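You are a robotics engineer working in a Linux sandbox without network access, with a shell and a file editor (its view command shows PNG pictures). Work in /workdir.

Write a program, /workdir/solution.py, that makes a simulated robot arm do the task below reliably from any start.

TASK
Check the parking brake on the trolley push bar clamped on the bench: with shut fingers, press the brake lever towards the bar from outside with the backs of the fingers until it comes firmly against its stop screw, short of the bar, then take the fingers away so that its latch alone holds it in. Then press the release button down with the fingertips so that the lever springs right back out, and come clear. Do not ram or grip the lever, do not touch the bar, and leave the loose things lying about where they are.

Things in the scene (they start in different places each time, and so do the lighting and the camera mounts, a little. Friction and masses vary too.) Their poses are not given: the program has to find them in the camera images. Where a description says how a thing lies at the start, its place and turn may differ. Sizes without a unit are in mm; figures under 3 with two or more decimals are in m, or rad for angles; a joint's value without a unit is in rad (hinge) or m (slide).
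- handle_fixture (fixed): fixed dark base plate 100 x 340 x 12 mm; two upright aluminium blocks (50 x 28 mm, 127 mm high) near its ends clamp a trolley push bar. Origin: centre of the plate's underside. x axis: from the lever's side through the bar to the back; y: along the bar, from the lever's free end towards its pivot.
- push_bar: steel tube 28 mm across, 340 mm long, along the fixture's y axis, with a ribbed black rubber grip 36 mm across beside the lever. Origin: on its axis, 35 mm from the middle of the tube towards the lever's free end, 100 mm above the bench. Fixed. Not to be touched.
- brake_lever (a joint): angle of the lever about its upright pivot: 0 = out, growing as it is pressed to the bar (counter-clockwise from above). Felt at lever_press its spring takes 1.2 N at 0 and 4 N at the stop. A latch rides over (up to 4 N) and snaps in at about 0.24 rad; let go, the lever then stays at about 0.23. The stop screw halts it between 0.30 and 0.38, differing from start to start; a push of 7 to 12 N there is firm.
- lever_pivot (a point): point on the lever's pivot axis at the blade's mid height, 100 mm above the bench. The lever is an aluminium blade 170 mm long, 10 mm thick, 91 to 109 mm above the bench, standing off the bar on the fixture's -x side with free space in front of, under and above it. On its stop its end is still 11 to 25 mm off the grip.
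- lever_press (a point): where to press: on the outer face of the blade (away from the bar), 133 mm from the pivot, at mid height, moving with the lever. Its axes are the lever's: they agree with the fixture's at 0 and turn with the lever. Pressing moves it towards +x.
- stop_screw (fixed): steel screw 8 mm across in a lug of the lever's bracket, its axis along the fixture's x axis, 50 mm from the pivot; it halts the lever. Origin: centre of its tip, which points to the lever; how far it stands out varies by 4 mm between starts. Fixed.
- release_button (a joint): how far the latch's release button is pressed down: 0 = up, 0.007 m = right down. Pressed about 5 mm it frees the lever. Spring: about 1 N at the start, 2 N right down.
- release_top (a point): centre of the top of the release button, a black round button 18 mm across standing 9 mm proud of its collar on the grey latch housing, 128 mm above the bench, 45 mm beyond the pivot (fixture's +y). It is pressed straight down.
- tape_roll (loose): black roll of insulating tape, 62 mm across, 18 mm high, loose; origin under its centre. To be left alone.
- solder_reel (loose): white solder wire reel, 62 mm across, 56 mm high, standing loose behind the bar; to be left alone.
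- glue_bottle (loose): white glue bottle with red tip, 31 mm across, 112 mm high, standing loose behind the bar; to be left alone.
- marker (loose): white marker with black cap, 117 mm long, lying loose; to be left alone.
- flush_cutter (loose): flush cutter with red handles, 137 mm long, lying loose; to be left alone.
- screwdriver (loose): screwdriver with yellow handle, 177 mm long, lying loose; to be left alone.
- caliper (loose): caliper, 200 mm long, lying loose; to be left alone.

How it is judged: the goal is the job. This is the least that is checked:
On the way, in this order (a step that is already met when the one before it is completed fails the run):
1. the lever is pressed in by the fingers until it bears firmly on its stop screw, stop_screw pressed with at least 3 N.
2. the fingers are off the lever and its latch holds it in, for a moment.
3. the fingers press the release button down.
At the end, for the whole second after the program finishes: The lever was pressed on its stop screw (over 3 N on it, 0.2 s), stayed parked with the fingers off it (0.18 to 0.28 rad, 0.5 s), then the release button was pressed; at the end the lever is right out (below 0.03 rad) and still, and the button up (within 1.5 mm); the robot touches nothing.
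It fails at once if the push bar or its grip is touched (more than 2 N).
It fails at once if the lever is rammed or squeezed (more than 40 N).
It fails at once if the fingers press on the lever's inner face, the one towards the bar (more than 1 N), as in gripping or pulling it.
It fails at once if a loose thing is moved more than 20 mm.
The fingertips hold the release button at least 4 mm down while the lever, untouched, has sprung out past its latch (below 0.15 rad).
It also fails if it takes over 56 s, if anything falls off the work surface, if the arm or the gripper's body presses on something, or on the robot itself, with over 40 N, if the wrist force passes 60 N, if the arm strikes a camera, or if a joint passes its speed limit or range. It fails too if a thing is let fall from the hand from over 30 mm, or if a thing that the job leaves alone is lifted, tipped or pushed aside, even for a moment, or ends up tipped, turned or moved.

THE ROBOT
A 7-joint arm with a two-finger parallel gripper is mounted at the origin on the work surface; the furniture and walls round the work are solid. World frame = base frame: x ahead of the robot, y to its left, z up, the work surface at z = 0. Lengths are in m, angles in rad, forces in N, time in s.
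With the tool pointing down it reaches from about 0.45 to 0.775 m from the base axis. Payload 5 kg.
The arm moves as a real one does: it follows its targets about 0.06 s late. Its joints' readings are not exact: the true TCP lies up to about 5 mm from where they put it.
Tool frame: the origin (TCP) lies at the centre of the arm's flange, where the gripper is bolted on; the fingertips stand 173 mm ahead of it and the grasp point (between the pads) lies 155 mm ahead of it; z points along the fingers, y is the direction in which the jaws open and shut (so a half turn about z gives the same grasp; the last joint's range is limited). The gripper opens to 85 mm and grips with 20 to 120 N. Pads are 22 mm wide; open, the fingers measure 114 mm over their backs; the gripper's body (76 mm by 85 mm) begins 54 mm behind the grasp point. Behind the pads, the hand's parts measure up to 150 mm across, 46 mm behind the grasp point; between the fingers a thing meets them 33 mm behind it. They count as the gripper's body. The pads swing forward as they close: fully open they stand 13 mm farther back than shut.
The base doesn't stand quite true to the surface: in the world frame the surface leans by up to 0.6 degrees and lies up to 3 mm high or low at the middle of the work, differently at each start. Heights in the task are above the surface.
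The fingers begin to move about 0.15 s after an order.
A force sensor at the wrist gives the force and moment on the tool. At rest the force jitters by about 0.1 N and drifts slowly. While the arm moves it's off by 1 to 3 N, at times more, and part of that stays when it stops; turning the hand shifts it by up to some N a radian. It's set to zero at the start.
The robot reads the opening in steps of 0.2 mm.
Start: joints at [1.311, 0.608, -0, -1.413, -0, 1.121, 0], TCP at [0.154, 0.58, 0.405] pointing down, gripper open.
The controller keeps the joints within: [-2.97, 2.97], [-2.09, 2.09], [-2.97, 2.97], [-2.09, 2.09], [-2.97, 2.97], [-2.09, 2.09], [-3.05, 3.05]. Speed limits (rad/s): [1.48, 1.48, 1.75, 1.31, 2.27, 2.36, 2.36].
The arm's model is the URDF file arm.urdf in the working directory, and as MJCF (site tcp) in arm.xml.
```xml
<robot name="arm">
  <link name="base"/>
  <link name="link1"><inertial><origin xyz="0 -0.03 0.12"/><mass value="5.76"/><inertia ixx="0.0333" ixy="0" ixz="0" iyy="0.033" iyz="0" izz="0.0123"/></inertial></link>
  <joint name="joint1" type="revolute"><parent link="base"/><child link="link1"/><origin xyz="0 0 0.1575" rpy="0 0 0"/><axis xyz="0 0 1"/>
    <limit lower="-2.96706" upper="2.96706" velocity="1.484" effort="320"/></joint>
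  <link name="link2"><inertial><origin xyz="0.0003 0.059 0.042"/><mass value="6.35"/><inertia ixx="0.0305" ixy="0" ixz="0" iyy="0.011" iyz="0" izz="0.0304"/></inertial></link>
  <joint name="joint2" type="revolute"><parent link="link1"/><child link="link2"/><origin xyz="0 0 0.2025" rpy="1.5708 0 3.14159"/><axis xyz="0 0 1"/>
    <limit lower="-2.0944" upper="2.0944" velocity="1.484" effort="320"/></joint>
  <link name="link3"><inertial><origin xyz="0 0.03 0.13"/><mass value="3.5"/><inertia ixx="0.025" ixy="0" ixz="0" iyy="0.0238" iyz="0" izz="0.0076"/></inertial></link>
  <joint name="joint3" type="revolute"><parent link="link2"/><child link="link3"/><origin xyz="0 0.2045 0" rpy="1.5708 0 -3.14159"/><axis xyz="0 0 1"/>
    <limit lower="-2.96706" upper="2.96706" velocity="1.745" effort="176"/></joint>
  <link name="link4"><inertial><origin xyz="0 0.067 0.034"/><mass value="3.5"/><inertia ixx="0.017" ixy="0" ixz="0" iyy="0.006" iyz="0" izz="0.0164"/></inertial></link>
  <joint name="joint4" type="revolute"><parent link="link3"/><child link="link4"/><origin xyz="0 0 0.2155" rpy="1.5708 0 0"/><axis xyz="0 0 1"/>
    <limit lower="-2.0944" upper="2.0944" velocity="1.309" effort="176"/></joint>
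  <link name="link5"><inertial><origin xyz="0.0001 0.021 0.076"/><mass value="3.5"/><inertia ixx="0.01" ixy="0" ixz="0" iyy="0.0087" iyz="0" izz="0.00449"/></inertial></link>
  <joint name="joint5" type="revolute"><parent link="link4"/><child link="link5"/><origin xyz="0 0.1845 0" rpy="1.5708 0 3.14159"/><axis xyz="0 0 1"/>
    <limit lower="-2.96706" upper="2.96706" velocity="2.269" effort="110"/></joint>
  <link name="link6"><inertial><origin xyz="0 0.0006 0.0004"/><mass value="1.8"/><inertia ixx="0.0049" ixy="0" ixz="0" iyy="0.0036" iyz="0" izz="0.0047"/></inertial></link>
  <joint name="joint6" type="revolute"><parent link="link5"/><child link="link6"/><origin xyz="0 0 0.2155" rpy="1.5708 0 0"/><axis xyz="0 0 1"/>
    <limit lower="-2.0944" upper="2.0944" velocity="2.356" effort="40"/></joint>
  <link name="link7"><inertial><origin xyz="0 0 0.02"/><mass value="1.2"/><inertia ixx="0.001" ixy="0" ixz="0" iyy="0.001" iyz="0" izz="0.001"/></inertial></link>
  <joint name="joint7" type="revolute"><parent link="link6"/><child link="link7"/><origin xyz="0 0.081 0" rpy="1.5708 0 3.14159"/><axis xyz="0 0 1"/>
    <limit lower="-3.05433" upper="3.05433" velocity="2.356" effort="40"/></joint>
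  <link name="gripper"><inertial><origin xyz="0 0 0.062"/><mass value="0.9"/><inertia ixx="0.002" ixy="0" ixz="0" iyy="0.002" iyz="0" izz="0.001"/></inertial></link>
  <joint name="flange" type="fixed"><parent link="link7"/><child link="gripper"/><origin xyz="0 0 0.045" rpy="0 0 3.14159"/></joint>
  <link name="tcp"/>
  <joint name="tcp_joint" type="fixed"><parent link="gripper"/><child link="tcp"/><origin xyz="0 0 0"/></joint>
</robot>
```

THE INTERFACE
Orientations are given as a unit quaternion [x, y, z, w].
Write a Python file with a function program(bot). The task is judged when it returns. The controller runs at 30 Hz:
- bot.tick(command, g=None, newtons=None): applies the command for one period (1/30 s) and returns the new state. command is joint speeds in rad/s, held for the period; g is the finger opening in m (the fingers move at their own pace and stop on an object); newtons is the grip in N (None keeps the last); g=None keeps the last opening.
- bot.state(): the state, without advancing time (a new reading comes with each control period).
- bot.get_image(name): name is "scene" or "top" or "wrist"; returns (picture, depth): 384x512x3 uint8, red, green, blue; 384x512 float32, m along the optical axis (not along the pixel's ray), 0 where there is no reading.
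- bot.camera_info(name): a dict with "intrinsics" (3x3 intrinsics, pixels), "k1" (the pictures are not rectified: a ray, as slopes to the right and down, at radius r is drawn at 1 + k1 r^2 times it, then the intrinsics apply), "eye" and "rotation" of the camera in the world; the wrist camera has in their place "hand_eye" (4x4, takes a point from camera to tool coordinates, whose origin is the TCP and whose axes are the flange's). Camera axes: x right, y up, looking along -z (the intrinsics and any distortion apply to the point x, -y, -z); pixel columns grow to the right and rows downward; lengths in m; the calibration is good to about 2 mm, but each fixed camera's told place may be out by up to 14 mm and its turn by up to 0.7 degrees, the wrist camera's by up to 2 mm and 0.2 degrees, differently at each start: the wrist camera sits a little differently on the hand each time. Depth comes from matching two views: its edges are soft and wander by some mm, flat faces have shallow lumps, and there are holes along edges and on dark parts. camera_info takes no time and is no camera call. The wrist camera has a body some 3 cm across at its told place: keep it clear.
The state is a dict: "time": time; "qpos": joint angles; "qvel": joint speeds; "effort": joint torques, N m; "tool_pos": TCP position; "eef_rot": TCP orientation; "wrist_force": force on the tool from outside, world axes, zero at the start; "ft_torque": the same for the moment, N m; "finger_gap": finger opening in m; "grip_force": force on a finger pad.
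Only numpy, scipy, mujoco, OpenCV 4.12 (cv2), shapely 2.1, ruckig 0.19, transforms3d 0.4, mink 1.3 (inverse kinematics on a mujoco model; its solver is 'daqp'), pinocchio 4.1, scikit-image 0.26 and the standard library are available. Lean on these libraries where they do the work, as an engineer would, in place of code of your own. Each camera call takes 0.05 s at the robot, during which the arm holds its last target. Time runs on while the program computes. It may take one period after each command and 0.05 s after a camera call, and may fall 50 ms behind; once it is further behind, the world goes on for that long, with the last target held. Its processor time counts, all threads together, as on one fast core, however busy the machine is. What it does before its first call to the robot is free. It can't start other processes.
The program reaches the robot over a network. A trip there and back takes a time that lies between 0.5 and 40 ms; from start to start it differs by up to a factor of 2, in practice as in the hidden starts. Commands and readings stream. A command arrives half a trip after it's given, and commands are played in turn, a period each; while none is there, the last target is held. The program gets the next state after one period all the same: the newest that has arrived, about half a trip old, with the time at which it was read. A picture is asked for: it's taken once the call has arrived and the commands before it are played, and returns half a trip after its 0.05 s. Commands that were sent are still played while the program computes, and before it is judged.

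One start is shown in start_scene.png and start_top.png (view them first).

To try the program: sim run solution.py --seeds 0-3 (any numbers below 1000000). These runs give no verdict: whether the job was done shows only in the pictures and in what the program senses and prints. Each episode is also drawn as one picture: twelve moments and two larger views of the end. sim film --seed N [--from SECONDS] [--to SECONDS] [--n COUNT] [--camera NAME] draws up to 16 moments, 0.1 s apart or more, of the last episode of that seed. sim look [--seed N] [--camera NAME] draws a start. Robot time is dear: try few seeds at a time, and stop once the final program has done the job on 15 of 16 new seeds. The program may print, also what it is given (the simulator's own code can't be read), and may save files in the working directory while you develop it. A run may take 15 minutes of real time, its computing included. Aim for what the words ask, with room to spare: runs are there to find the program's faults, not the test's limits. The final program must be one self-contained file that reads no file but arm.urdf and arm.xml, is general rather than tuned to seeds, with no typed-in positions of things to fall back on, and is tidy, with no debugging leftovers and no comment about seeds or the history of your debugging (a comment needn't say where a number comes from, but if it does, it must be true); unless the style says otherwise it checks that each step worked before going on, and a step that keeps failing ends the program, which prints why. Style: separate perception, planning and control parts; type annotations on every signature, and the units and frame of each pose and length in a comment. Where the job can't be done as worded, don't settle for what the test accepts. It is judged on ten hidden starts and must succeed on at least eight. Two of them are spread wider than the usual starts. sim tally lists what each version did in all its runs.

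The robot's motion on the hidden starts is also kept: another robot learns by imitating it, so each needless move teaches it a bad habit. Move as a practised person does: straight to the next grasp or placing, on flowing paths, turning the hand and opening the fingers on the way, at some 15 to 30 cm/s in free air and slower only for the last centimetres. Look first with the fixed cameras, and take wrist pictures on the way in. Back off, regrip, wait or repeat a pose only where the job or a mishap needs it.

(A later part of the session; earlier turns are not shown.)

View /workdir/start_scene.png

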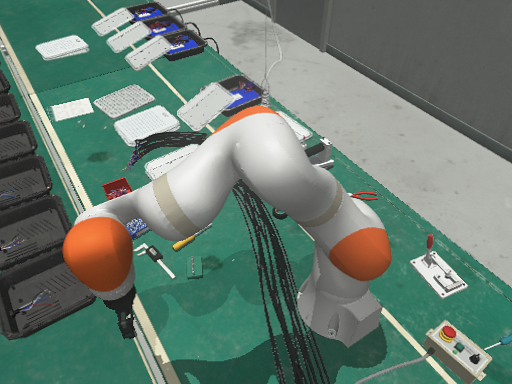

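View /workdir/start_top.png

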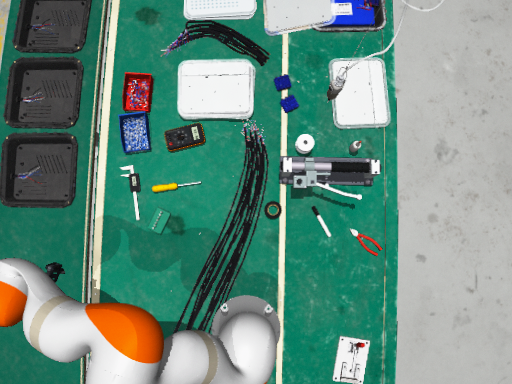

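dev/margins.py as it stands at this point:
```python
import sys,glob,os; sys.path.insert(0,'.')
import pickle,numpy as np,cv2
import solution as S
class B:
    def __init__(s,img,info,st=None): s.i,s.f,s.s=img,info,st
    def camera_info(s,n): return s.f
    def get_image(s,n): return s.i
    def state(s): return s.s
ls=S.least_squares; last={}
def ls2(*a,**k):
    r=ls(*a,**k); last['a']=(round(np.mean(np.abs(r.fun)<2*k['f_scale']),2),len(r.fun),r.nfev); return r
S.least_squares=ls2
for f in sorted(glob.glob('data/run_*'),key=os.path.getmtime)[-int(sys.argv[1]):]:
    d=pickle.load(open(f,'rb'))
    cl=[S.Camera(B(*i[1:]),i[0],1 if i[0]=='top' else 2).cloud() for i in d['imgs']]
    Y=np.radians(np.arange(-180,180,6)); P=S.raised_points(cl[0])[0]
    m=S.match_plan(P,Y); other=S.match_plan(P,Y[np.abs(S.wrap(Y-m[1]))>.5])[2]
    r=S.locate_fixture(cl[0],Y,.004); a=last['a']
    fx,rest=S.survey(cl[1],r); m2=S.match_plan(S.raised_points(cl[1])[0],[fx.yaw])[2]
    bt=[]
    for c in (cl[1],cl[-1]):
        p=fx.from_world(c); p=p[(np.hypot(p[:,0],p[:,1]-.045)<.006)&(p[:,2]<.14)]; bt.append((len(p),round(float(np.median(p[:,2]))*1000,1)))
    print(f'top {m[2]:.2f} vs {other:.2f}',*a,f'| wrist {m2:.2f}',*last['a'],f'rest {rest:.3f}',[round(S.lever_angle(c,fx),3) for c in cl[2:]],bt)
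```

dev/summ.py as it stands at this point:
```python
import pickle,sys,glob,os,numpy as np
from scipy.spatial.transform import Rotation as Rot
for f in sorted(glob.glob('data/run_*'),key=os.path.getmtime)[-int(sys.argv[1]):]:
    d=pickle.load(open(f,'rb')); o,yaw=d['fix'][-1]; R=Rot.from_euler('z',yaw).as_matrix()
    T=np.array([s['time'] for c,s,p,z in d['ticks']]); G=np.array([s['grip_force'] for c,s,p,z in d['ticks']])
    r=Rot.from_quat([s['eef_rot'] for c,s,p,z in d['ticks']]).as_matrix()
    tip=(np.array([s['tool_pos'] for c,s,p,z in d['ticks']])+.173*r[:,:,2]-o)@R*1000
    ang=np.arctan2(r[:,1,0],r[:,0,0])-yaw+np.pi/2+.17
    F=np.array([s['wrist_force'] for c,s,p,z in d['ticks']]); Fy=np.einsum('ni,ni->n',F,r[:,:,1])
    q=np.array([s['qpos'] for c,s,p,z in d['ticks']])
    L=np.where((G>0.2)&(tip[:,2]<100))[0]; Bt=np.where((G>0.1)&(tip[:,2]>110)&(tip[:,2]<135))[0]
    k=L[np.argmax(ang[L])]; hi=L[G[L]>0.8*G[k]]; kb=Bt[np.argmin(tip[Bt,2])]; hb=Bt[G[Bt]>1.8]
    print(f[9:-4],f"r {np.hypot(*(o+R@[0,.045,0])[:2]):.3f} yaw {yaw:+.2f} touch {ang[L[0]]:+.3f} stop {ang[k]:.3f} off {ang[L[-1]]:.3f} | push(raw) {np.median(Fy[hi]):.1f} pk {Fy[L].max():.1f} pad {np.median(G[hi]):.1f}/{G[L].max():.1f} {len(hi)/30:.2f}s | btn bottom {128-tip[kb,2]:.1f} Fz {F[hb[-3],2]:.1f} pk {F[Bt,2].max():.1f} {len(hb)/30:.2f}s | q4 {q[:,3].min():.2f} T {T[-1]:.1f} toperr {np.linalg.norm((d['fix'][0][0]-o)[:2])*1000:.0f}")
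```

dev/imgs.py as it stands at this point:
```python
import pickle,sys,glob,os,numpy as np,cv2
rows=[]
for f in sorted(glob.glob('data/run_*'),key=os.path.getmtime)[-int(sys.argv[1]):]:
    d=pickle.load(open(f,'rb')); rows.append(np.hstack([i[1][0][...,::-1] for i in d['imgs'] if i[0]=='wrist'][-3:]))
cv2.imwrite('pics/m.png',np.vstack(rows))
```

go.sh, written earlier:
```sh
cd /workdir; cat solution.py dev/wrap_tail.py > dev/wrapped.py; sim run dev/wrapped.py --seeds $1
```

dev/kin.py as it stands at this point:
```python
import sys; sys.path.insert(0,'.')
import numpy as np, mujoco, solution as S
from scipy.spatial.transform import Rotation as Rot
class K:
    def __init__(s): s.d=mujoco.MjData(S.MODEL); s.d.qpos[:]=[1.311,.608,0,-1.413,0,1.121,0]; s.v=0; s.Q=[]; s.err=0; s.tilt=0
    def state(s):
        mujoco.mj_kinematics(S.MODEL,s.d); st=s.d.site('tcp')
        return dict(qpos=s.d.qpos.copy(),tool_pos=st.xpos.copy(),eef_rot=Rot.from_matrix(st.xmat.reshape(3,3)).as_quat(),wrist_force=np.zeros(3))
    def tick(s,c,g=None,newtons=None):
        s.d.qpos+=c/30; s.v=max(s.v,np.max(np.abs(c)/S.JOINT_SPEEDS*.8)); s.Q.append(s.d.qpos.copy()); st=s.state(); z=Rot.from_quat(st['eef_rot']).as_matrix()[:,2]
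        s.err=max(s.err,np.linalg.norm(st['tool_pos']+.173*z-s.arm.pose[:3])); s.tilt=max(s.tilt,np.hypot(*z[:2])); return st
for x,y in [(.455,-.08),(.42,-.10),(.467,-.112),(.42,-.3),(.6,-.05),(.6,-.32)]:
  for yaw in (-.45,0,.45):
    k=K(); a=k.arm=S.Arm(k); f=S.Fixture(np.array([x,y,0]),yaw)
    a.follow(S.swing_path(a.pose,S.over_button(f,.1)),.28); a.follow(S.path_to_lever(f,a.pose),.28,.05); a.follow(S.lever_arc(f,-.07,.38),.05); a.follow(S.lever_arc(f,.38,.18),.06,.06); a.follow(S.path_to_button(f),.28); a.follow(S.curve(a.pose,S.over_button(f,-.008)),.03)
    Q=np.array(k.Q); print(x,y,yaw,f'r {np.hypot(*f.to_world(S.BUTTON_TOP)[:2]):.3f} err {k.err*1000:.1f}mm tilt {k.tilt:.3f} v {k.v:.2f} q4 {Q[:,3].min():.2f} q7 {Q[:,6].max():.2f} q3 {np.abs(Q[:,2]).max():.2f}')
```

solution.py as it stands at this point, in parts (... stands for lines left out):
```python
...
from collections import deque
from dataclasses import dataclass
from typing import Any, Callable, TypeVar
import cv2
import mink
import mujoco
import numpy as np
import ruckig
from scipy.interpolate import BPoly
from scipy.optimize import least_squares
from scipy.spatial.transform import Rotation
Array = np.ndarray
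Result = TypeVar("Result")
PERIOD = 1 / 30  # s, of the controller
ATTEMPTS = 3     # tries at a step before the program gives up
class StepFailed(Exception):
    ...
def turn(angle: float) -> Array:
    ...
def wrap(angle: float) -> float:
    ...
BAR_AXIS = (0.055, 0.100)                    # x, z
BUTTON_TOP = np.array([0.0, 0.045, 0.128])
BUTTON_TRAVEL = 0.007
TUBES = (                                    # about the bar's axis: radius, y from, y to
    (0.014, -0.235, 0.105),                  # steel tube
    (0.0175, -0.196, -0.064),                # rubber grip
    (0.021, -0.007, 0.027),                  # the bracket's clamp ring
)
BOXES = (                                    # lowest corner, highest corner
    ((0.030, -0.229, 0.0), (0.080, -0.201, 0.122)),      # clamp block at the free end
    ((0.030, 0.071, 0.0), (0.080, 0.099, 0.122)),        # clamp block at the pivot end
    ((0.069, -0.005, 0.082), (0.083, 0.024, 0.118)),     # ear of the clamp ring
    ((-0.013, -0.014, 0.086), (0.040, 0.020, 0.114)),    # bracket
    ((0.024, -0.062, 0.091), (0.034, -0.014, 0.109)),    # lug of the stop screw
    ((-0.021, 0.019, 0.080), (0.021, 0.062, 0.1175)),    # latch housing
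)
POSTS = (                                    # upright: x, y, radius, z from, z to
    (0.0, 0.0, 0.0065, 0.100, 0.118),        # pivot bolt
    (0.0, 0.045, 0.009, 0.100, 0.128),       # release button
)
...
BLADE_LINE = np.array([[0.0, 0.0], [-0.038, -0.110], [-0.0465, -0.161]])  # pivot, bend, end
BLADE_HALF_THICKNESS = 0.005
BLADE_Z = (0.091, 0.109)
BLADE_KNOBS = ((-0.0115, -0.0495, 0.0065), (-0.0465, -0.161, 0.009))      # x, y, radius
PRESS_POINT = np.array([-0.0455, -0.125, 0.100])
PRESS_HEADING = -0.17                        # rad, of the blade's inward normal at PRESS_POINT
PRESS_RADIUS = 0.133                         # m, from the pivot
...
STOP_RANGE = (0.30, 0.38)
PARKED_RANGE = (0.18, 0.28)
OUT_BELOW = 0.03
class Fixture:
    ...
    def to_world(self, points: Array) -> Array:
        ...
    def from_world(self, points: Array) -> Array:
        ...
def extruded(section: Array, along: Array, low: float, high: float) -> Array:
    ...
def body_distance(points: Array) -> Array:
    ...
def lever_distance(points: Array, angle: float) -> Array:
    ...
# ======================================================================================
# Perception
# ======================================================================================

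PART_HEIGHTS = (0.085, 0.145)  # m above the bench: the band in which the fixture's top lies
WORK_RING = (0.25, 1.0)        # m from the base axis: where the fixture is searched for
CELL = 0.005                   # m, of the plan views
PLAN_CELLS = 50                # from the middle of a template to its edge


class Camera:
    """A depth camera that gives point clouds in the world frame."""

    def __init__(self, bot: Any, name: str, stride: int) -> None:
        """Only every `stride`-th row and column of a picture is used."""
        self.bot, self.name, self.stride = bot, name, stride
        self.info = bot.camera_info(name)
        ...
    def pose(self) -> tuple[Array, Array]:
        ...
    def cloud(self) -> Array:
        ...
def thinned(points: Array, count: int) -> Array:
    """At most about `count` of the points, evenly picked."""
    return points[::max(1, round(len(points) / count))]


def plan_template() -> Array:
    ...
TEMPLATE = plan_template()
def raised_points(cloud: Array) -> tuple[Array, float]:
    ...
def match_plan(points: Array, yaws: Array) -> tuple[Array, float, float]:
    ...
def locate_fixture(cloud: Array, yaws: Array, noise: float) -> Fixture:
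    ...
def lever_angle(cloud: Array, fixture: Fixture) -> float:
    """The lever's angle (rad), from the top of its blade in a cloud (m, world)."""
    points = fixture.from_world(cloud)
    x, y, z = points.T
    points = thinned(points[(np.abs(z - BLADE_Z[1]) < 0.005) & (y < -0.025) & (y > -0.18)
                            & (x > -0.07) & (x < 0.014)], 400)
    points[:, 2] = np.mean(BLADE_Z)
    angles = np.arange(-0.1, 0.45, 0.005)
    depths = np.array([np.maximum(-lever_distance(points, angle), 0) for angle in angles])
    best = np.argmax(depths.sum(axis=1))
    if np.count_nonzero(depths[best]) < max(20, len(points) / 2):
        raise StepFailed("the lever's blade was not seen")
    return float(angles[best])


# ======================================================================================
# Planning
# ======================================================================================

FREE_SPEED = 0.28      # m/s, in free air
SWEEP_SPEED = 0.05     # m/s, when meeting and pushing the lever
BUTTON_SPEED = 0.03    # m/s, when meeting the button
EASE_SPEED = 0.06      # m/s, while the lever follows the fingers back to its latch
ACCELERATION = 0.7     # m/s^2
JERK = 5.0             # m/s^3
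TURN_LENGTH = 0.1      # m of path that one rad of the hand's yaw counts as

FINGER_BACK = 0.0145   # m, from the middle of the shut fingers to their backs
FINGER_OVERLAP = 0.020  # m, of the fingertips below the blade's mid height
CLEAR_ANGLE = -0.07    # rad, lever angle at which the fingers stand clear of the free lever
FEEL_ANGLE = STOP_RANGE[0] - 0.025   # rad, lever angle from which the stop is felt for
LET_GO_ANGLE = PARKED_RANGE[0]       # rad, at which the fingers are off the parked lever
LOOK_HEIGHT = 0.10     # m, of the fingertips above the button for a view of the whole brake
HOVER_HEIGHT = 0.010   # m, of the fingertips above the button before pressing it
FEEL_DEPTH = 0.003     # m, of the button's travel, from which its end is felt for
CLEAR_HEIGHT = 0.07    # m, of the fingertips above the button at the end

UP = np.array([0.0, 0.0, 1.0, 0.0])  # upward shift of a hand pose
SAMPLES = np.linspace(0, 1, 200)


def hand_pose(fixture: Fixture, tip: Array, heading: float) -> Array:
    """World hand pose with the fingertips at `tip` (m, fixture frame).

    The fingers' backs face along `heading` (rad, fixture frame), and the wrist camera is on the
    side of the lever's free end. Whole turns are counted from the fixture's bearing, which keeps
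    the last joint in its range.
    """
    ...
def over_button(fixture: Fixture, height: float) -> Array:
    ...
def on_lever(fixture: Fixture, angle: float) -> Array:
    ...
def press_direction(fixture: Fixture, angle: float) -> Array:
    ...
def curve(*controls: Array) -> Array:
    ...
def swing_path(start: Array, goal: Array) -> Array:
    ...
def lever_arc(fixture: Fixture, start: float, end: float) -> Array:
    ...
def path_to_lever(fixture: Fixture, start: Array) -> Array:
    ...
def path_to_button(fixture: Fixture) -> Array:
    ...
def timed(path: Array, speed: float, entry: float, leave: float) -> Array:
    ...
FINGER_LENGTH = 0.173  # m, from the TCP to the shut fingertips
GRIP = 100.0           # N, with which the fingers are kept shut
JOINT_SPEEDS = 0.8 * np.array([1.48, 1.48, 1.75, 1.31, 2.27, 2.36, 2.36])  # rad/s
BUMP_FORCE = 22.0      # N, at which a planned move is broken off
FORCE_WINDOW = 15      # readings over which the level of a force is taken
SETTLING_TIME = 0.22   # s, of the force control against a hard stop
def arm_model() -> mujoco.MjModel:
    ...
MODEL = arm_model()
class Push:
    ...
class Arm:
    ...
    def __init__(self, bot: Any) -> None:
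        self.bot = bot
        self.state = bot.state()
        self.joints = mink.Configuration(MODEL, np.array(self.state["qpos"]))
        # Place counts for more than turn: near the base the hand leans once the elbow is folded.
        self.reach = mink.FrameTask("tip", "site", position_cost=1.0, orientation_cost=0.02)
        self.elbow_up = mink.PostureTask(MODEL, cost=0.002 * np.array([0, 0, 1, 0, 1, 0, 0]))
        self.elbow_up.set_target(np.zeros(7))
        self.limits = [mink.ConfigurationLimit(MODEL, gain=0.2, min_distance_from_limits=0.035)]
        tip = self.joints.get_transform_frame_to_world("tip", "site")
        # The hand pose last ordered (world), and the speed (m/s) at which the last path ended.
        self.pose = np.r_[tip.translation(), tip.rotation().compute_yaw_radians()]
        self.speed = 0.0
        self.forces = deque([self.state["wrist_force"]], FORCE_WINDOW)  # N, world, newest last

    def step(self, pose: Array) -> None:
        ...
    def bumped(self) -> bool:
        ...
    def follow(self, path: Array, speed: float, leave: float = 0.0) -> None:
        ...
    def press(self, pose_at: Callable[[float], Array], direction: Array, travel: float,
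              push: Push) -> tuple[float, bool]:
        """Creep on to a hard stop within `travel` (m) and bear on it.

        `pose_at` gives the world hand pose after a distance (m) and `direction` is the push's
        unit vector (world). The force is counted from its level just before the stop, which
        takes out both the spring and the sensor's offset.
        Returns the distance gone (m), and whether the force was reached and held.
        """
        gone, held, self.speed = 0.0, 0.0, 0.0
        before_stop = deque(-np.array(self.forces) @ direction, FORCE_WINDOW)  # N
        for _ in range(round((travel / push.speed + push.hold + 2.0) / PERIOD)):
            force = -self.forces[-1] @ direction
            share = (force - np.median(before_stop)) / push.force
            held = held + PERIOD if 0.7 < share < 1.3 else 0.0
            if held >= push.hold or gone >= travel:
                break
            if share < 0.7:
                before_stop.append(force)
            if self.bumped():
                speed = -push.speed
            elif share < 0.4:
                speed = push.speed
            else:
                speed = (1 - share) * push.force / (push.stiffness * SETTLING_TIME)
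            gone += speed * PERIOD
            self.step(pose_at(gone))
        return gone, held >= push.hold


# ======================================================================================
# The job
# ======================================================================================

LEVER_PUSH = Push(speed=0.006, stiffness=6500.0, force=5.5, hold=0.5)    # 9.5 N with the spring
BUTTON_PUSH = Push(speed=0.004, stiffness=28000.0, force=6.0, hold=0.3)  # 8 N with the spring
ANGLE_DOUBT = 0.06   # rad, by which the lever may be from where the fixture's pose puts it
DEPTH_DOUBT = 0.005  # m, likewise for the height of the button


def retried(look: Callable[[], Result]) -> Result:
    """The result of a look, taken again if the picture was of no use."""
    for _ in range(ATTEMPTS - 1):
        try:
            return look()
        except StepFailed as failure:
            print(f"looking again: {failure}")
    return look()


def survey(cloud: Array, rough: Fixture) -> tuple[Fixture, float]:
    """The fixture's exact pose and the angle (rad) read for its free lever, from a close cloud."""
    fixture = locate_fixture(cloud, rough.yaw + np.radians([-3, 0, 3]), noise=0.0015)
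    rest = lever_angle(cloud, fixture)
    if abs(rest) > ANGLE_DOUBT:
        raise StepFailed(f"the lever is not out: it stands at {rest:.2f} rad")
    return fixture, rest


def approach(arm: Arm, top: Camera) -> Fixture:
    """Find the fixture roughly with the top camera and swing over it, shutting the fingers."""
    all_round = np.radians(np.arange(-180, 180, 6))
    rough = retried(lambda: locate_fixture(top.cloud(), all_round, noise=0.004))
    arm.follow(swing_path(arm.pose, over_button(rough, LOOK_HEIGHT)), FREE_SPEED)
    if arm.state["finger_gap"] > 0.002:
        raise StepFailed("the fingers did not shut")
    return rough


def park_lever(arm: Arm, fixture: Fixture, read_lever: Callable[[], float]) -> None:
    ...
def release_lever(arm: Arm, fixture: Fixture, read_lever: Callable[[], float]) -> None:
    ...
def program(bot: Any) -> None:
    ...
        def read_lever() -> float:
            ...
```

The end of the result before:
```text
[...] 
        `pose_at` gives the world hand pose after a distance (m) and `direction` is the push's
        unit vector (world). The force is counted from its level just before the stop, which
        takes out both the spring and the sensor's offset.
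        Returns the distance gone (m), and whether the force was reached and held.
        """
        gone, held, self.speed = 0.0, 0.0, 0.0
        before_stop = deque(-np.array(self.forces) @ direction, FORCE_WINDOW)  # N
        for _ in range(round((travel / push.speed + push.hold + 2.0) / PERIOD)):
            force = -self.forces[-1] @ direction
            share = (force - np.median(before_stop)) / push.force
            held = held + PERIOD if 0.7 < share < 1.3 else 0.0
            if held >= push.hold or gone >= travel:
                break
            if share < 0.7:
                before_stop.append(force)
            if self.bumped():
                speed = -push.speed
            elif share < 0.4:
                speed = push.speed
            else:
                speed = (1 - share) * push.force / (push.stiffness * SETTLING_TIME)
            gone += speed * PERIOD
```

```bash
cd /workdir; python - <<'E'
import pickle,numpy as np,glob,os
for f in sorted(glob.glob('data/run_*'),key=os.path.getmtime):
    d=pickle.load(open(f,'rb')); o,yaw=d['fix'][-1]
    z=np.array([(0.128+.173+o[2]-s['tool_pos'][2])*1000 for c,s,p,_ in d['ticks']]); G=np.array([s['grip_force'] for c,s,p,_ in d['ticks']])
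    t=np.array([s['time'] for c,s,p,_ in d['ticks']]); t2=d['imgs'][2][3]['time']
    m=t>t2; z,G=z[m],G[m]; z=z-z[np.argmax(G>1.8)]+7; i=np.argmax(z>-1.5)
    print(f[9:-4],' '.join(f'{a:.1f}:{b:.1f}' for a,b in zip(z[i:i+22],G[i:i+22])))
E
```

```text
0.4340_-0.1452 -1.3:0.0 -0.2:0.0 0.7:1.2 1.2:1.2 1.4:0.8 1.6:0.3 1.7:0.2 1.8:0.0 2.0:0.0 2.1:0.0 2.3:0.0 2.5:0.8 2.6:0.6 2.8:0.6 2.9:0.6 3.1:0.6 3.2:0.7 3.4:0.7 3.5:0.7 3.6:0.7 3.8:0.7 3.9:0.7
0.4615_-0.2542 -0.2:0.1 0.9:1.6 1.7:1.1 2.1:0.4 2.3:0.0 2.4:0.0 2.6:0.0 2.7:0.6 2.8:0.6 2.9:0.6 3.1:0.6 3.2:0.7 3.3:0.7 3.4:0.7 3.6:0.7 3.7:0.7 3.8:0.7 4.0:0.7 4.1:0.7 4.2:0.7 4.4:0.7 4.5:0.7
0.5173_-0.1610 -0.1:0.2 1.3:1.5 2.4:0.1 3.1:0.0 3.6:0.6 3.8:0.7 3.9:0.7 4.0:0.7 4.1:0.7 4.2:0.7 4.4:0.7 4.5:0.7 4.6:0.7 4.8:0.7 4.9:0.8 5.0:0.8 5.2:0.8 5.3:0.8 5.4:0.8 5.6:0.8 5.7:0.8 5.8:0.8
0.4608_-0.1336 -1.3:0.0 0.3:0.3 1.7:1.5 2.8:0.0 3.5:0.0 4.0:0.7 4.2:0.7 4.3:0.7 4.4:0.7 4.4:0.7 4.4:0.7 4.4:0.7 4.4:0.7 4.5:0.7 4.5:0.7 4.5:0.7 4.6:0.7 4.7:0.7 4.9:0.8 5.0:0.8 5.1:0.8 5.3:0.8
0.4613_-0.2142 -0.9:0.0 0.1:0.6 1.1:1.4 2.0:0.6 2.9:0.0 3.6:0.0 3.9:0.7 4.1:0.7 4.3:0.7 4.4:0.7 4.5:0.7 4.6:0.7 4.8:0.7 4.9:0.8 5.0:0.8 5.2:0.8 5.3:0.8 5.4:0.8 5.6:0.8 5.7:0.8 5.8:0.8 6.0:0.8
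0.4369_-0.1902 -1.5:0.0 -0.4:0.0 0.5:1.3 1.4:1.3 2.1:0.2 2.6:0.0 2.8:0.0 3.0:0.7 3.1:0.6 3.2:0.7 3.3:0.7 3.4:0.7 3.6:0.7 3.7:0.7 3.8:0.7 4.0:0.7 4.1:0.7 4.2:0.7 4.4:0.7 4.5:0.7 4.6:0.7 4.8:0.8
0.4763_-0.1332 -1.0:0.0 -0.1:0.8 0.7:1.3 1.2:1.4 1.4:1.2 1.6:0.7 1.7:0.4 1.8:0.2 2.0:0.0 2.1:0.0 2.2:0.0 2.4:0.0 2.5:0.6 2.6:0.6 2.8:0.6 2.9:0.6 3.0:0.6 3.1:0.6 3.3:0.7 3.4:0.7 3.6:0.7 3.7:0.7
```

```bash
cd /workdir; python - <<'E'
s=open('solution.py').read()
def rep(a,b):
    global s
    assert s.count(a)==1,a
    s=s.replace(a,b)
rep("FEEL_DEPTH = 0.003     #","FEEL_DEPTH = 0.0045    #")
rep("above the button for a view of the whole brake","above the button for the close look")
rep("At most about `count` of the points","Roughly `count` of the points, or all if there are fewer")
rep('''deque([self.state["wrist_force"]], FORCE_WINDOW)  # N, world, newest last''','''deque([self.state["wrist_force"]], maxlen=FORCE_WINDOW)  # N, world''')
rep("@ direction, FORCE_WINDOW)","@ direction, maxlen=FORCE_WINDOW)")
rep("""            share = (force - np.median(before_stop)) / push.force
""","""            share = (force - np.median(before_stop)) / push.force  # 1 when bearing as wanted
""")
a=s.index("def survey("); b=s.index("def approach(")
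survey=s[a:b]; s=s[:a]+s[b:]
bar="# "+"="*86+"\n"
rep(bar+"# Planning",survey+bar+"# Planning")
doubt='''ANGLE_DOUBT = 0.06   # rad, by which the lever may be from where the fixture's pose puts it
DEPTH_DOUBT = 0.005  # m, likewise for the height of the button
'''
rep(doubt,"")
rep("# from the middle of a template to its edge\n","""# from the middle of a template to its edge
ANGLE_DOUBT = 0.06             # rad, by which the lever may be off where the fitted pose puts it
DEPTH_DOUBT = 0.005            # m, likewise for the height of the button
""")
rep("FINGER_OVERLAP = 0.020  #","FINGER_OVERLAP = 0.02  #")
rep("""CLEAR_ANGLE = -0.07    # rad, lever angle at which the fingers stand clear of the free lever
FEEL_ANGLE = STOP_RANGE[0] - 0.025   # rad, lever angle from which the stop is felt for
LET_GO_ANGLE = PARKED_RANGE[0]       # rad, at which the fingers are off the parked lever
""","")
rep("""above the button at the end
""","""above the button at the end

# Places of the hand on the lever's arc, as lever angles in rad.
CLEAR_ANGLE = -0.07                 # clear of the free lever
FEEL_ANGLE = STOP_RANGE[0] - 0.025  # from here on the stop is felt for
LET_GO_ANGLE = PARKED_RANGE[0]      # off the parked lever
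""")
rep("    points = thinned(points[(np.abs(z - BLADE_Z[1]) < 0.005) & (y < -0.025) & (y > -0.18)\n                            & (x > -0.07) & (x < 0.014)], 400)\n",
"    in_swing = (x > -0.07) & (x < 0.014) & (y > -0.18) & (y < -0.025)\n    points = thinned(points[in_swing & (np.abs(z - BLADE_Z[1]) < 0.005)], 400)\n")
rep("    best = np.argmax(depths.sum(axis=1))\n","    best = np.argmax(depths.sum(axis=1))  # the blade holds the points deepest inside it\n")
open('solution.py','w').write(s)
E
awk 'length>100' solution.py; sed -n '/^# The job/,$p' solution.py
cat > dev/giveup.py <<'E'
exec(open('dev/kin.py').read().split('for x,y in')[0])
f=S.Fixture(np.array([.47,-.17,0]),.1)
for fn,ang in ((S.park_lever,0.0),(S.release_lever,0.23)):
    k=K(); a=k.arm=S.Arm(k); a.follow(S.swing_path(a.pose,S.over_button(f,.1 if ang==0 else .01)),.28)
    try: fn(a,f,lambda:ang)
    except S.StepFailed as e: print('stopped:',e,len(k.Q)/30,'s',k.v)
try: S.lever_angle(np.zeros((5,3)),f)
except S.StepFailed as e: print(e)
E
python dev/giveup.py; python dev/margins.py 2; sim run solution.py --seeds 100-107
```

```text
# The job
# ======================================================================================

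LEVER_PUSH = Push(speed=0.006, stiffness=6500.0, force=5.5, hold=0.5)    # 9.5 N with the spring
BUTTON_PUSH = Push(speed=0.004, stiffness=28000.0, force=6.0, hold=0.3)  # 8 N with the spring


def retried(look: Callable[[], Result]) -> Result:
    """The result of a look, taken again if the picture was of no use."""
    for _ in range(ATTEMPTS - 1):
        try:
            return look()
        except StepFailed as failure:
            print(f"looking again: {failure}")
    return look()


def approach(arm: Arm, top: Camera) -> Fixture:
    """Find the fixture roughly with the top camera and swing over it, shutting the fingers."""
    all_round = np.radians(np.arange(-180, 180, 6))
    rough = retried(lambda: locate_fixture(top.cloud(), all_round, noise=0.004))
    arm.follow(swing_path(arm.pose, over_button(rough, LOOK_HEIGHT)), FREE_SPEED)
    if arm.state["finger_gap"] > 0.002:
        raise StepFailed("the fingers did not shut")
    return rough


def park_lever(arm: Arm, fixture: Fixture, read_lever: Callable[[], float]) -> None:
    """Press the lever firmly on its stop, let go, and see from above the button that it stays."""
    for _ in range(ATTEMPTS):
        arm.follow(path_to_lever(fixture, arm.pose), FREE_SPEED, leave=SWEEP_SPEED)
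        arm.follow(lever_arc(fixture, CLEAR_ANGLE, FEEL_ANGLE), SWEEP_SPEED, LEVER_PUSH.speed)
        gone, firm = arm.press(
            lambda s: on_lever(fixture, FEEL_ANGLE + s / PRESS_RADIUS),
            press_direction(fixture, np.mean(STOP_RANGE)),
            (STOP_RANGE[1] + ANGLE_DOUBT - FEEL_ANGLE) * PRESS_RADIUS, LEVER_PUSH)
        reached = FEEL_ANGLE + gone / PRESS_RADIUS
        arm.follow(lever_arc(fixture, reached, LET_GO_ANGLE), EASE_SPEED, leave=EASE_SPEED)
        arm.follow(path_to_button(fixture), FREE_SPEED)
        angle = retried(read_lever)
        print(f"lever pressed to {reached:.2f} rad, {'firm on' if firm else 'not on'} its stop; "
              f"let go, it stands at {angle:.2f} rad")
        if firm and PARKED_RANGE[0] < angle < PARKED_RANGE[1]:
            return
    raise StepFailed("the lever would not both meet its stop and stay parked")


def release_lever(arm: Arm, fixture: Fixture, read_lever: Callable[[], float]) -> None:
    """Press the button right down, come clear, and see that the lever has sprung out."""
    start = over_button(fixture, -FEEL_DEPTH)
    for _ in range(ATTEMPTS):
        arm.follow(curve(arm.pose, start), BUTTON_SPEED, leave=BUTTON_PUSH.speed)
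        gone, firm = arm.press(lambda s: start - s * UP, -UP[:3],
                               BUTTON_TRAVEL + DEPTH_DOUBT - FEEL_DEPTH, BUTTON_PUSH)
        arm.follow(curve(arm.pose, over_button(fixture, CLEAR_HEIGHT)), FREE_SPEED)
        angle = retried(read_lever)
        print(f"button pressed {1000 * (FEEL_DEPTH + gone):.1f} mm, "
              f"{'right' if firm else 'not right'} down; the lever stands at {angle:.2f} rad")
        if angle < OUT_BELOW:
            return
    raise StepFailed("the lever would not spring out")


def program(bot: Any) -> None:
    """Do the brake check, or print why it could not be done."""
    top, wrist = Camera(bot, "top", stride=1), Camera(bot, "wrist", stride=2)
    arm = Arm(bot)
    try:
        rough = approach(arm, top)
        fixture, rest = retried(lambda: survey(wrist.cloud(), rough))

        def read_lever() -> float:
            """How far (rad) the lever now stands from its rest."""
            return lever_angle(wrist.cloud(), fixture) - rest

        park_lever(arm, fixture, read_lever)
        release_lever(arm, fixture, read_lever)
    except StepFailed as failure:
        print(f"stopped: {failure}")
    else:
        print("brake checked")
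lever pressed to 0.44 rad, not on its stop; let go, it stands at 0.00 rad
lever pressed to 0.44 rad, not on its stop; let go, it stands at 0.00 rad
lever pressed to 0.44 rad, not on its stop; let go, it stands at 0.00 rad
stopped: the lever would not both meet its stop and stay parked 28.6 s 0.3944196857298058
button pressed 12.1 mm, not right down; the lever stands at 0.23 rad
button pressed 12.1 mm, not right down; the lever stands at 0.23 rad
button pressed 12.1 mm, not right down; the lever stands at 0.23 rad
stopped: the lever would not spring out 17.9 s 0.35381482371734313
the lever's blade was not seen
top 0.69 vs 0.34 0.99 953 7 | wrist 0.65 0.98 1122 5 rest -0.005 [0.22, -0.01] [(39, 128.7), (43, 128.6)]
top 0.77 vs 0.41 0.99 987 6 | wrist 0.67 0.98 1098 6 rest -0.005 [0.22, -0.005] [(35, 128.5), (36, 128.5)]
seed 100: ran (15.26 s, 0.26 s of it while the program computed)
  peaks (forces smoothed over 0.04 s; joint_speed as a share of its limit): {'wrist_N': 12.43, 'joint_speed': 0.39}
  printed:
    lever pressed to 0.38 rad, firm on its stop; let go, it stands at 0.23 rad
    button pressed 6.7 mm, right down; the lever stands at 0.00 rad
    brake checked
seed 101: ran (15.12 s, 0.18 s of it while the program computed)
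  peaks (forces smoothed over 0.04 s; joint_speed as a share of its limit): {'wrist_N': 12.6, 'joint_speed': 0.34}
  printed:
    lever pressed to 0.34 rad, firm on its stop; let go, it stands at 0.23 rad
    button pressed 9.1 mm, right down; the lever stands at 0.01 rad
    brake checked
seed 102: ran (14.34 s, 0.12 s of it while the program computed)
  peaks (forces smoothed over 0.04 s; joint_speed as a share of its limit): {'wrist_N': 16.38, 'joint_speed': 0.36}
  printed:
    lever pressed to 0.35 rad, firm on its stop; let go, it stands at 0.23 rad
    button pressed 4.2 mm, right down; the lever stands at -0.01 rad
    brake checked
seed 103: ran (14.98 s, 0.09 s of it while the program computed)
  peaks (forces smoothed over 0.04 s; joint_speed as a share of its limit): {'wrist_N': 12.07, 'joint_speed': 0.37}
  printed:
    lever pressed to 0.37 rad, firm on its stop; let go, it stands at 0.22 rad
    button pressed 6.8 mm, right down; the lever stands at -0.01 rad
    brake checked
seed 104: ran (14.3 s, 0.13 s of it while the program computed)
  peaks (forces smoothed over 0.04 s; joint_speed as a share of its limit): {'wrist_N': 10.97, 'joint_speed': 0.32}
  printed:
    lever pressed to 0.32 rad, firm on its stop; let go, it stands at 0.23 rad
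    button pressed 6.8 mm, right down; the lever stands at 0.01 rad
    brake checked
seed 105: ran (14.57 s, 0.23 s of it while the program computed)
  peaks (forces smoothed over 0.04 s; joint_speed as a share of its limit): {'wrist_N': 10.86, 'joint_speed': 0.39}
  printed:
    lever pressed to 0.34 rad, firm on its stop; let go, it stands at 0.22 rad
    button pressed 7.3 mm, right down; the lever stands at -0.01 rad
    brake checked
seed 106: ran (14.77 s, 0.1 s of it while the program computed)
  peaks (forces smoothed over 0.04 s; joint_speed as a share of its limit): {'wrist_N': 12.34, 'joint_speed': 0.37}
  printed:
    lever pressed to 0.36 rad, firm on its stop; let go, it stands at 0.22 rad
    button pressed 7.1 mm, right down; the lever stands at -0.01 rad
    brake checked
seed 107: ran (13.74 s, 0.09 s of it while the program computed)
  peaks (forces smoothed over 0.04 s; joint_speed as a share of its limit): {'wrist_N': 10.66, 'joint_speed': 0.37}
  printed:
    lever pressed to 0.32 rad, firm on its stop; let go, it stands at 0.22 rad
    button pressed 6.7 mm, right down; the lever stands at 0.00 rad
    brake checked
seed 100 drawn, picture: /workdir/pics/film_18_100.png
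seed 101 drawn, picture: /workdir/pics/film_18_101.png
seed 102 drawn, picture: /workdir/pics/film_18_102.png
seed 103 drawn, picture: /workdir/pics/film_18_103.png
seed 104 drawn, picture: /workdir/pics/film_18_104.png
seed 105 drawn, picture: /workdir/pics/film_18_105.png
seed 106 drawn, picture: /workdir/pics/film_18_106.png
seed 107 drawn, picture: /workdir/pics/film_18_107.png
8 run
```

```bash
cd /workdir; sed -i 's/FEEL_DEPTH = 0.0045    #/FEEL_DEPTH = 0.003     #/; s/force=6.0, hold=0.3)  # 8 N/force=7.5, hold=0.3)  # 9.5 N/' solution.py; bash dev/go.sh 101-102; python dev/summ.py 2; python dev/margins.py 2; python dev/imgs.py 2
```

View /workdir/pics/m.png

```text
seed 101: ran (15.3 s, 0.1 s of it while the program computed)
  peaks (forces smoothed over 0.04 s; joint_speed as a share of its limit): {'wrist_N': 12.59, 'joint_speed': 0.34}
  printed:
    [ 0.5275 -0.2057 -0.0009] -0.114
    [ 0.5288 -0.195   0.0023] -0.102
    lever pressed to 0.34 rad, firm on its stop; let go, it stands at 0.23 rad
    button pressed 9.1 mm, right down; the lever stands at 0.00 rad
    brake checked
seed 102: ran (14.19 s, 0.11 s of it while the program computed)
  peaks (forces smoothed over 0.04 s; joint_speed as a share of its limit): {'wrist_N': 11.38, 'joint_speed': 0.36}
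  printed:
    [ 0.5369 -0.1368  0.0055] -0.205
    [ 0.5208 -0.1468 -0.0041] -0.178
    lever pressed to 0.35 rad, firm on its stop; let go, it stands at 0.22 rad
    button pressed 4.3 mm, right down; the lever stands at -0.01 rad
    brake checked
seed 101 drawn, picture: /workdir/pics/film_20_101.png
seed 102 drawn, picture: /workdir/pics/film_20_102.png
2 run
0.5369_-0.1368 r 0.539 yaw -0.18 touch -0.021 stop 0.346 off 0.217 | push(raw) 8.4 pk 8.7 pad 4.4/4.6 0.63s | btn bottom 4.1 Fz 9.7 pk 11.6 0.57s | q4 -1.86 T 12.8 toperr 19
0.5275_-0.2057 r 0.554 yaw -0.10 touch -0.001 stop 0.340 off 0.227 | push(raw) 9.0 pk 9.4 pad 4.9/5.1 0.63s | btn bottom 8.9 Fz 9.4 pk 10.2 0.43s | q4 -1.73 T 13.9 toperr 11
top 0.75 vs 0.42 0.99 985 5 | wrist 0.64 0.98 1033 5 rest -0.010 [0.21, -0.015] [(36, 128.5), (45, 128.8)]
top 0.72 vs 0.38 0.98 921 6 | wrist 0.67 0.98 1115 6 rest 0.000 [0.23, 0.0] [(28, 127.9), (42, 127.9)]
```

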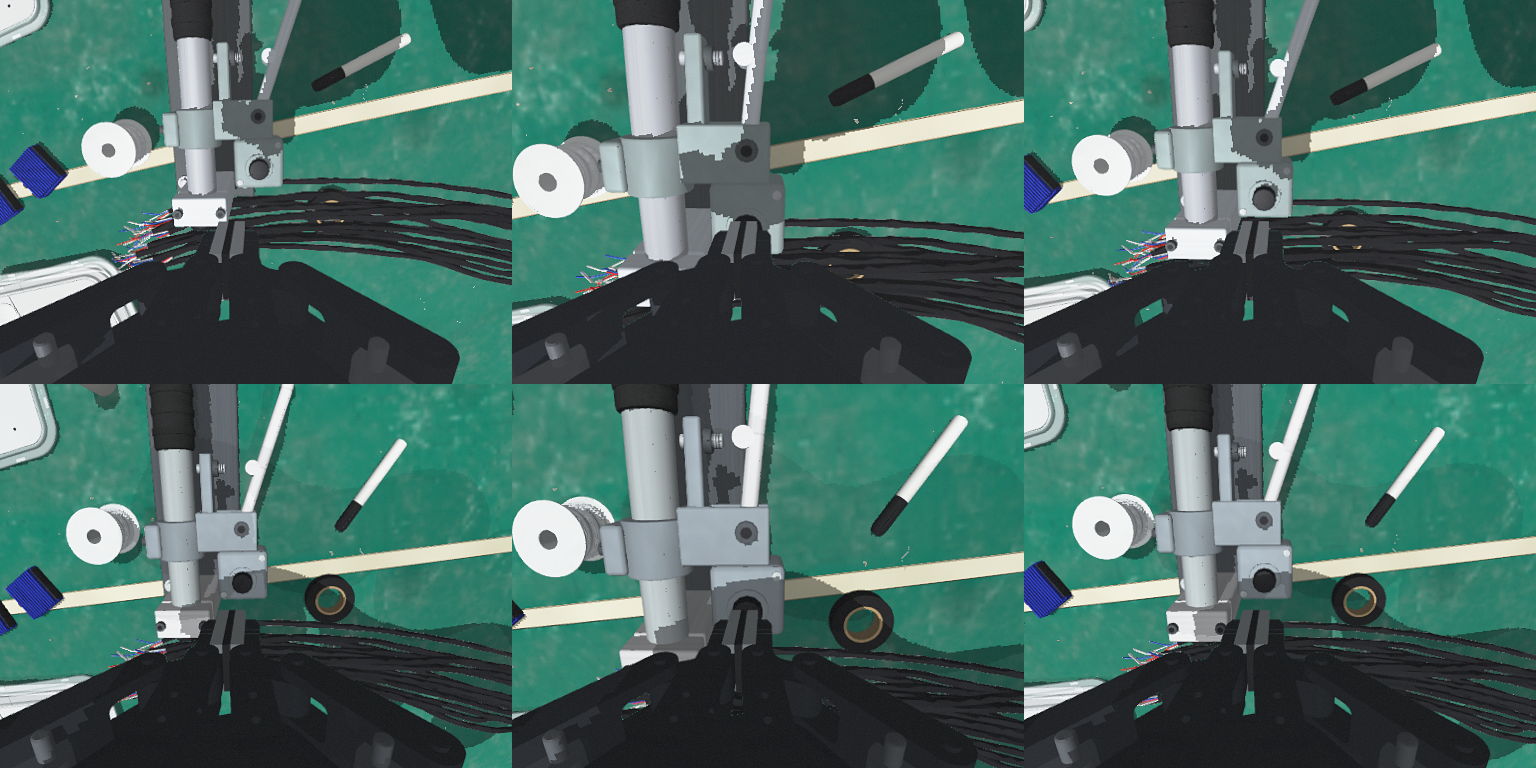

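```bash
cd /workdir; python - <<'E'
import pickle,numpy as np
for f in ('data/run_0.5369_-0.1368.pkl','data/run_0.5275_-0.2057.pkl'):
    d=pickle.load(open(f,'rb')); o,yaw=d['fix'][-1]; t2=d['imgs'][2][3]['time']
    z=np.array([(0.301+o[2]-s['tool_pos'][2])*1000 for c,s,p,_ in d['ticks'] if s['time']>t2]); G=np.array([s['grip_force'] for c,s,p,_ in d['ticks'] if s['time']>t2])
    print('first contact',z[np.argmax(G>.05)].round(1),'bottom',z.max().round(1))
E
sim run solution.py --seeds 200-215 | grep -v drawn; sim tally
python - <<'E'
import cv2,glob,numpy as np
ims=[]
for s in range(200,216):
    im=cv2.imread(sorted(glob.glob(f'/workdir/pics/film_*_{s}.png'))[-1]); ims.append(cv2.resize(im[675:],None,fx=.42,fy=.42,interpolation=cv2.INTER_AREA))
cv2.imwrite('/workdir/pics/m.png',np.vstack([np.hstack(ims[i:i+4]) for i in range(0,16,4)]))
E
```

View /workdir/pics/m.png

```text
first contact -2.3 bottom 4.1
first contact 1.7 bottom 8.9
seed 200: ran (14.33 s, 0.1 s of it while the program computed)
  peaks (forces smoothed over 0.04 s; joint_speed as a share of its limit): {'wrist_N': 11.54, 'joint_speed': 0.34}
  printed:
    lever pressed to 0.33 rad, firm on its stop; let go, it stands at 0.23 rad
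    button pressed 6.5 mm, right down; the lever stands at -0.01 rad
    brake checked
seed 201: ran (14.17 s, 0.1 s of it while the program computed)
  peaks (forces smoothed over 0.04 s; joint_speed as a share of its limit): {'wrist_N': 11.7, 'joint_speed': 0.38}
  printed:
    lever pressed to 0.33 rad, firm on its stop; let go, it stands at 0.23 rad
    button pressed 6.1 mm, right down; the lever stands at -0.01 rad
    brake checked
seed 202: ran (14.03 s, 0.09 s of it while the program computed)
  peaks (forces smoothed over 0.04 s; joint_speed as a share of its limit): {'wrist_N': 11.11, 'joint_speed': 0.34}
  printed:
    lever pressed to 0.33 rad, firm on its stop; let go, it stands at 0.23 rad
    button pressed 5.8 mm, right down; the lever stands at 0.00 rad
    brake checked
seed 203: ran (14.39 s, 0.08 s of it while the program computed)
  peaks (forces smoothed over 0.04 s; joint_speed as a share of its limit): {'wrist_N': 11.99, 'joint_speed': 0.34}
  printed:
    lever pressed to 0.33 rad, firm on its stop; let go, it stands at 0.23 rad
    button pressed 5.0 mm, right down; the lever stands at 0.00 rad
    brake checked
seed 204: ran (13.03 s, 0.09 s of it while the program computed)
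  peaks (forces smoothed over 0.04 s; joint_speed as a share of its limit): {'wrist_N': 11.97, 'joint_speed': 0.36}
  printed:
    lever pressed to 0.29 rad, firm on its stop; let go, it stands at 0.22 rad
    button pressed 6.4 mm, right down; the lever stands at -0.01 rad
    brake checked
seed 205: ran (14.54 s, 0.09 s of it while the program computed)
  peaks (forces smoothed over 0.04 s; joint_speed as a share of its limit): {'wrist_N': 10.93, 'joint_speed': 0.38}
  printed:
    lever pressed to 0.33 rad, firm on its stop; let go, it stands at 0.23 rad
    button pressed 8.2 mm, right down; the lever stands at -0.01 rad
    brake checked
seed 206: ran (15.38 s, 0.08 s of it while the program computed)
  peaks (forces smoothed over 0.04 s; joint_speed as a share of its limit): {'wrist_N': 12.12, 'joint_speed': 0.33}
  printed:
    lever pressed to 0.37 rad, firm on its stop; let go, it stands at 0.23 rad
    button pressed 6.7 mm, right down; the lever stands at 0.01 rad
    brake checked
seed 207: ran (15.41 s, 0.1 s of it while the program computed)
  peaks (forces smoothed over 0.04 s; joint_speed as a share of its limit): {'wrist_N': 12.7, 'joint_speed': 0.39}
  printed:
    lever pressed to 0.36 rad, firm on its stop; let go, it stands at 0.23 rad
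    button pressed 7.0 mm, right down; the lever stands at 0.01 rad
    brake checked
seed 208: ran (16.11 s, 0.12 s of it while the program computed)
  peaks (forces smoothed over 0.04 s; joint_speed as a share of its limit): {'wrist_N': 9.88, 'joint_speed': 0.33}
  printed:
    lever pressed to 0.39 rad, firm on its stop; let go, it stands at 0.23 rad
    button pressed 8.1 mm, right down; the lever stands at 0.00 rad
    brake checked
seed 209: ran (14.27 s, 0.07 s of it while the program computed)
  peaks (forces smoothed over 0.04 s; joint_speed as a share of its limit): {'wrist_N': 12.36, 'joint_speed': 0.39}
  printed:
    lever pressed to 0.31 rad, firm on its stop; let go, it stands at 0.23 rad
    button pressed 7.6 mm, right down; the lever stands at 0.01 rad
    brake checked
seed 210: ran (15.77 s, 0.11 s of it while the program computed)
  peaks (forces smoothed over 0.04 s; joint_speed as a share of its limit): {'wrist_N': 11.36, 'joint_speed': 0.35}
  printed:
    lever pressed to 0.36 rad, firm on its stop; let go, it stands at 0.23 rad
    button pressed 7.2 mm, right down; the lever stands at -0.01 rad
    brake checked
seed 211: ran (14.83 s, 0.1 s of it while the program computed)
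  peaks (forces smoothed over 0.04 s; joint_speed as a share of its limit): {'wrist_N': 12.81, 'joint_speed': 0.36}
  printed:
    lever pressed to 0.33 rad, firm on its stop; let go, it stands at 0.23 rad
    button pressed 7.0 mm, right down; the lever stands at 0.01 rad
    brake checked
seed 212: ran (14.09 s, 0.09 s of it while the program computed)
  peaks (forces smoothed over 0.04 s; joint_speed as a share of its limit): {'wrist_N': 11.54, 'joint_speed': 0.34}
  printed:
    lever pressed to 0.30 rad, firm on its stop; let go, it stands at 0.23 rad
    button pressed 7.7 mm, right down; the lever stands at 0.00 rad
    brake checked
seed 213: ran (14.95 s, 0.07 s of it while the program computed)
  peaks (forces smoothed over 0.04 s; joint_speed as a share of its limit): {'wrist_N': 12.25, 'joint_speed': 0.35}
  printed:
    lever pressed to 0.34 rad, firm on its stop; let go, it stands at 0.23 rad
    button pressed 8.0 mm, right down; the lever stands at 0.00 rad
    brake checked
seed 214: ran (15.01 s, 0.08 s of it while the program computed)
  peaks (forces smoothed over 0.04 s; joint_speed as a share of its limit): {'wrist_N': 12.07, 'joint_speed': 0.4}
  printed:
    lever pressed to 0.34 rad, firm on its stop; let go, it stands at 0.24 rad
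    button pressed 6.9 mm, right down; the lever stands at 0.01 rad
    brake checked
seed 215: ran (14.43 s, 0.13 s of it while the program computed)
  peaks (forces smoothed over 0.04 s; joint_speed as a share of its limit): {'wrist_N': 11.03, 'joint_speed': 0.38}
  printed:
    lever pressed to 0.35 rad, firm on its stop; let go, it stands at 0.23 rad
    button pressed 6.2 mm, right down; the lever stands at 0.01 rad
    brake checked
16 run
version 1, dev/grab.py: 1 runs, on seeds 1; peak wrist force 0 N, highest fall 0 mm, largest shift of a thing to be left alone 0 mm
version 2, dev/survey.py: 1 runs, on seeds 1; peak wrist force 1 N, highest fall 0 mm, largest shift of a thing to be left alone 0 mm
version 3, dev/wrapped.py: 1 runs, on seeds 1; peak wrist force 10 N, highest fall 0 mm, largest shift of a thing to be left alone 0 mm
version 4, dev/wrapped.py: 4 runs, on seeds 2-5; peak wrist force 12 N, highest fall 0 mm, largest shift of a thing to be left alone 0 mm
version 5, dev/wrapped.py: 3 runs, on seeds 5-7; peak wrist force 12 N, highest fall 0 mm, largest shift of a thing to be left alone 0 mm
version 6, solution.py: 8 runs, on seeds 100-107; peak wrist force 16 N, highest fall 0 mm, largest shift of a thing to be left alone 0 mm
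version 7, dev/wrapped.py: 2 runs, on seeds 101-102; peak wrist force 13 N, highest fall 0 mm, largest shift of a thing to be left alone 0 mm
version 8, solution.py as it stands: 16 runs, on seeds 200-215; peak wrist force 13 N, highest fall 0 mm, largest shift of a thing to be left alone 0 mm
```

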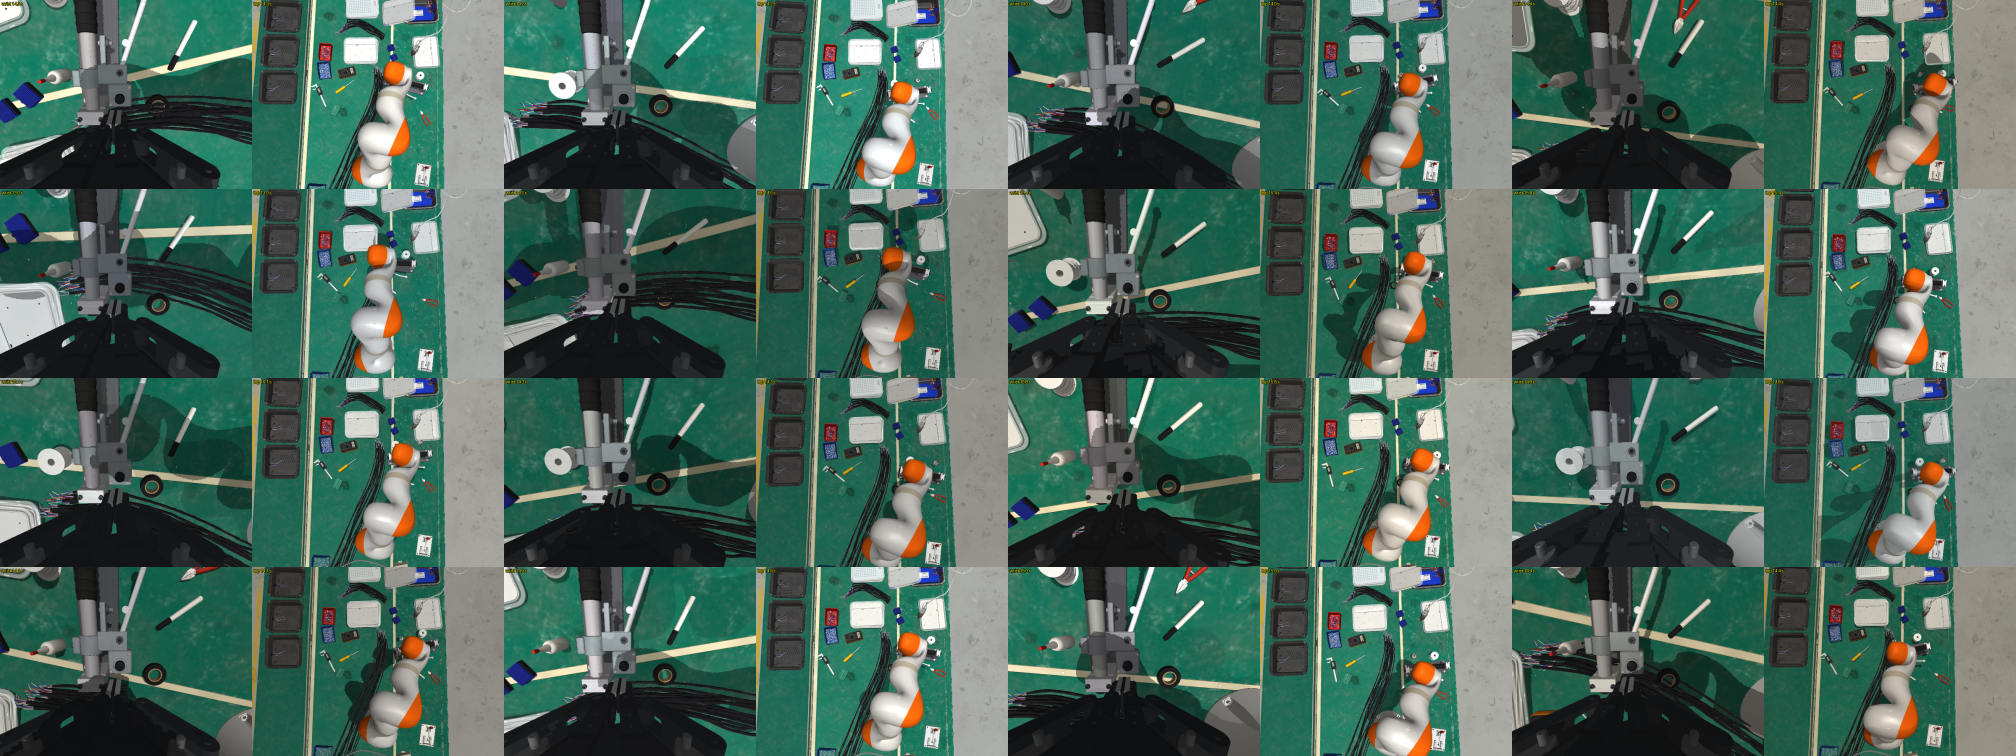

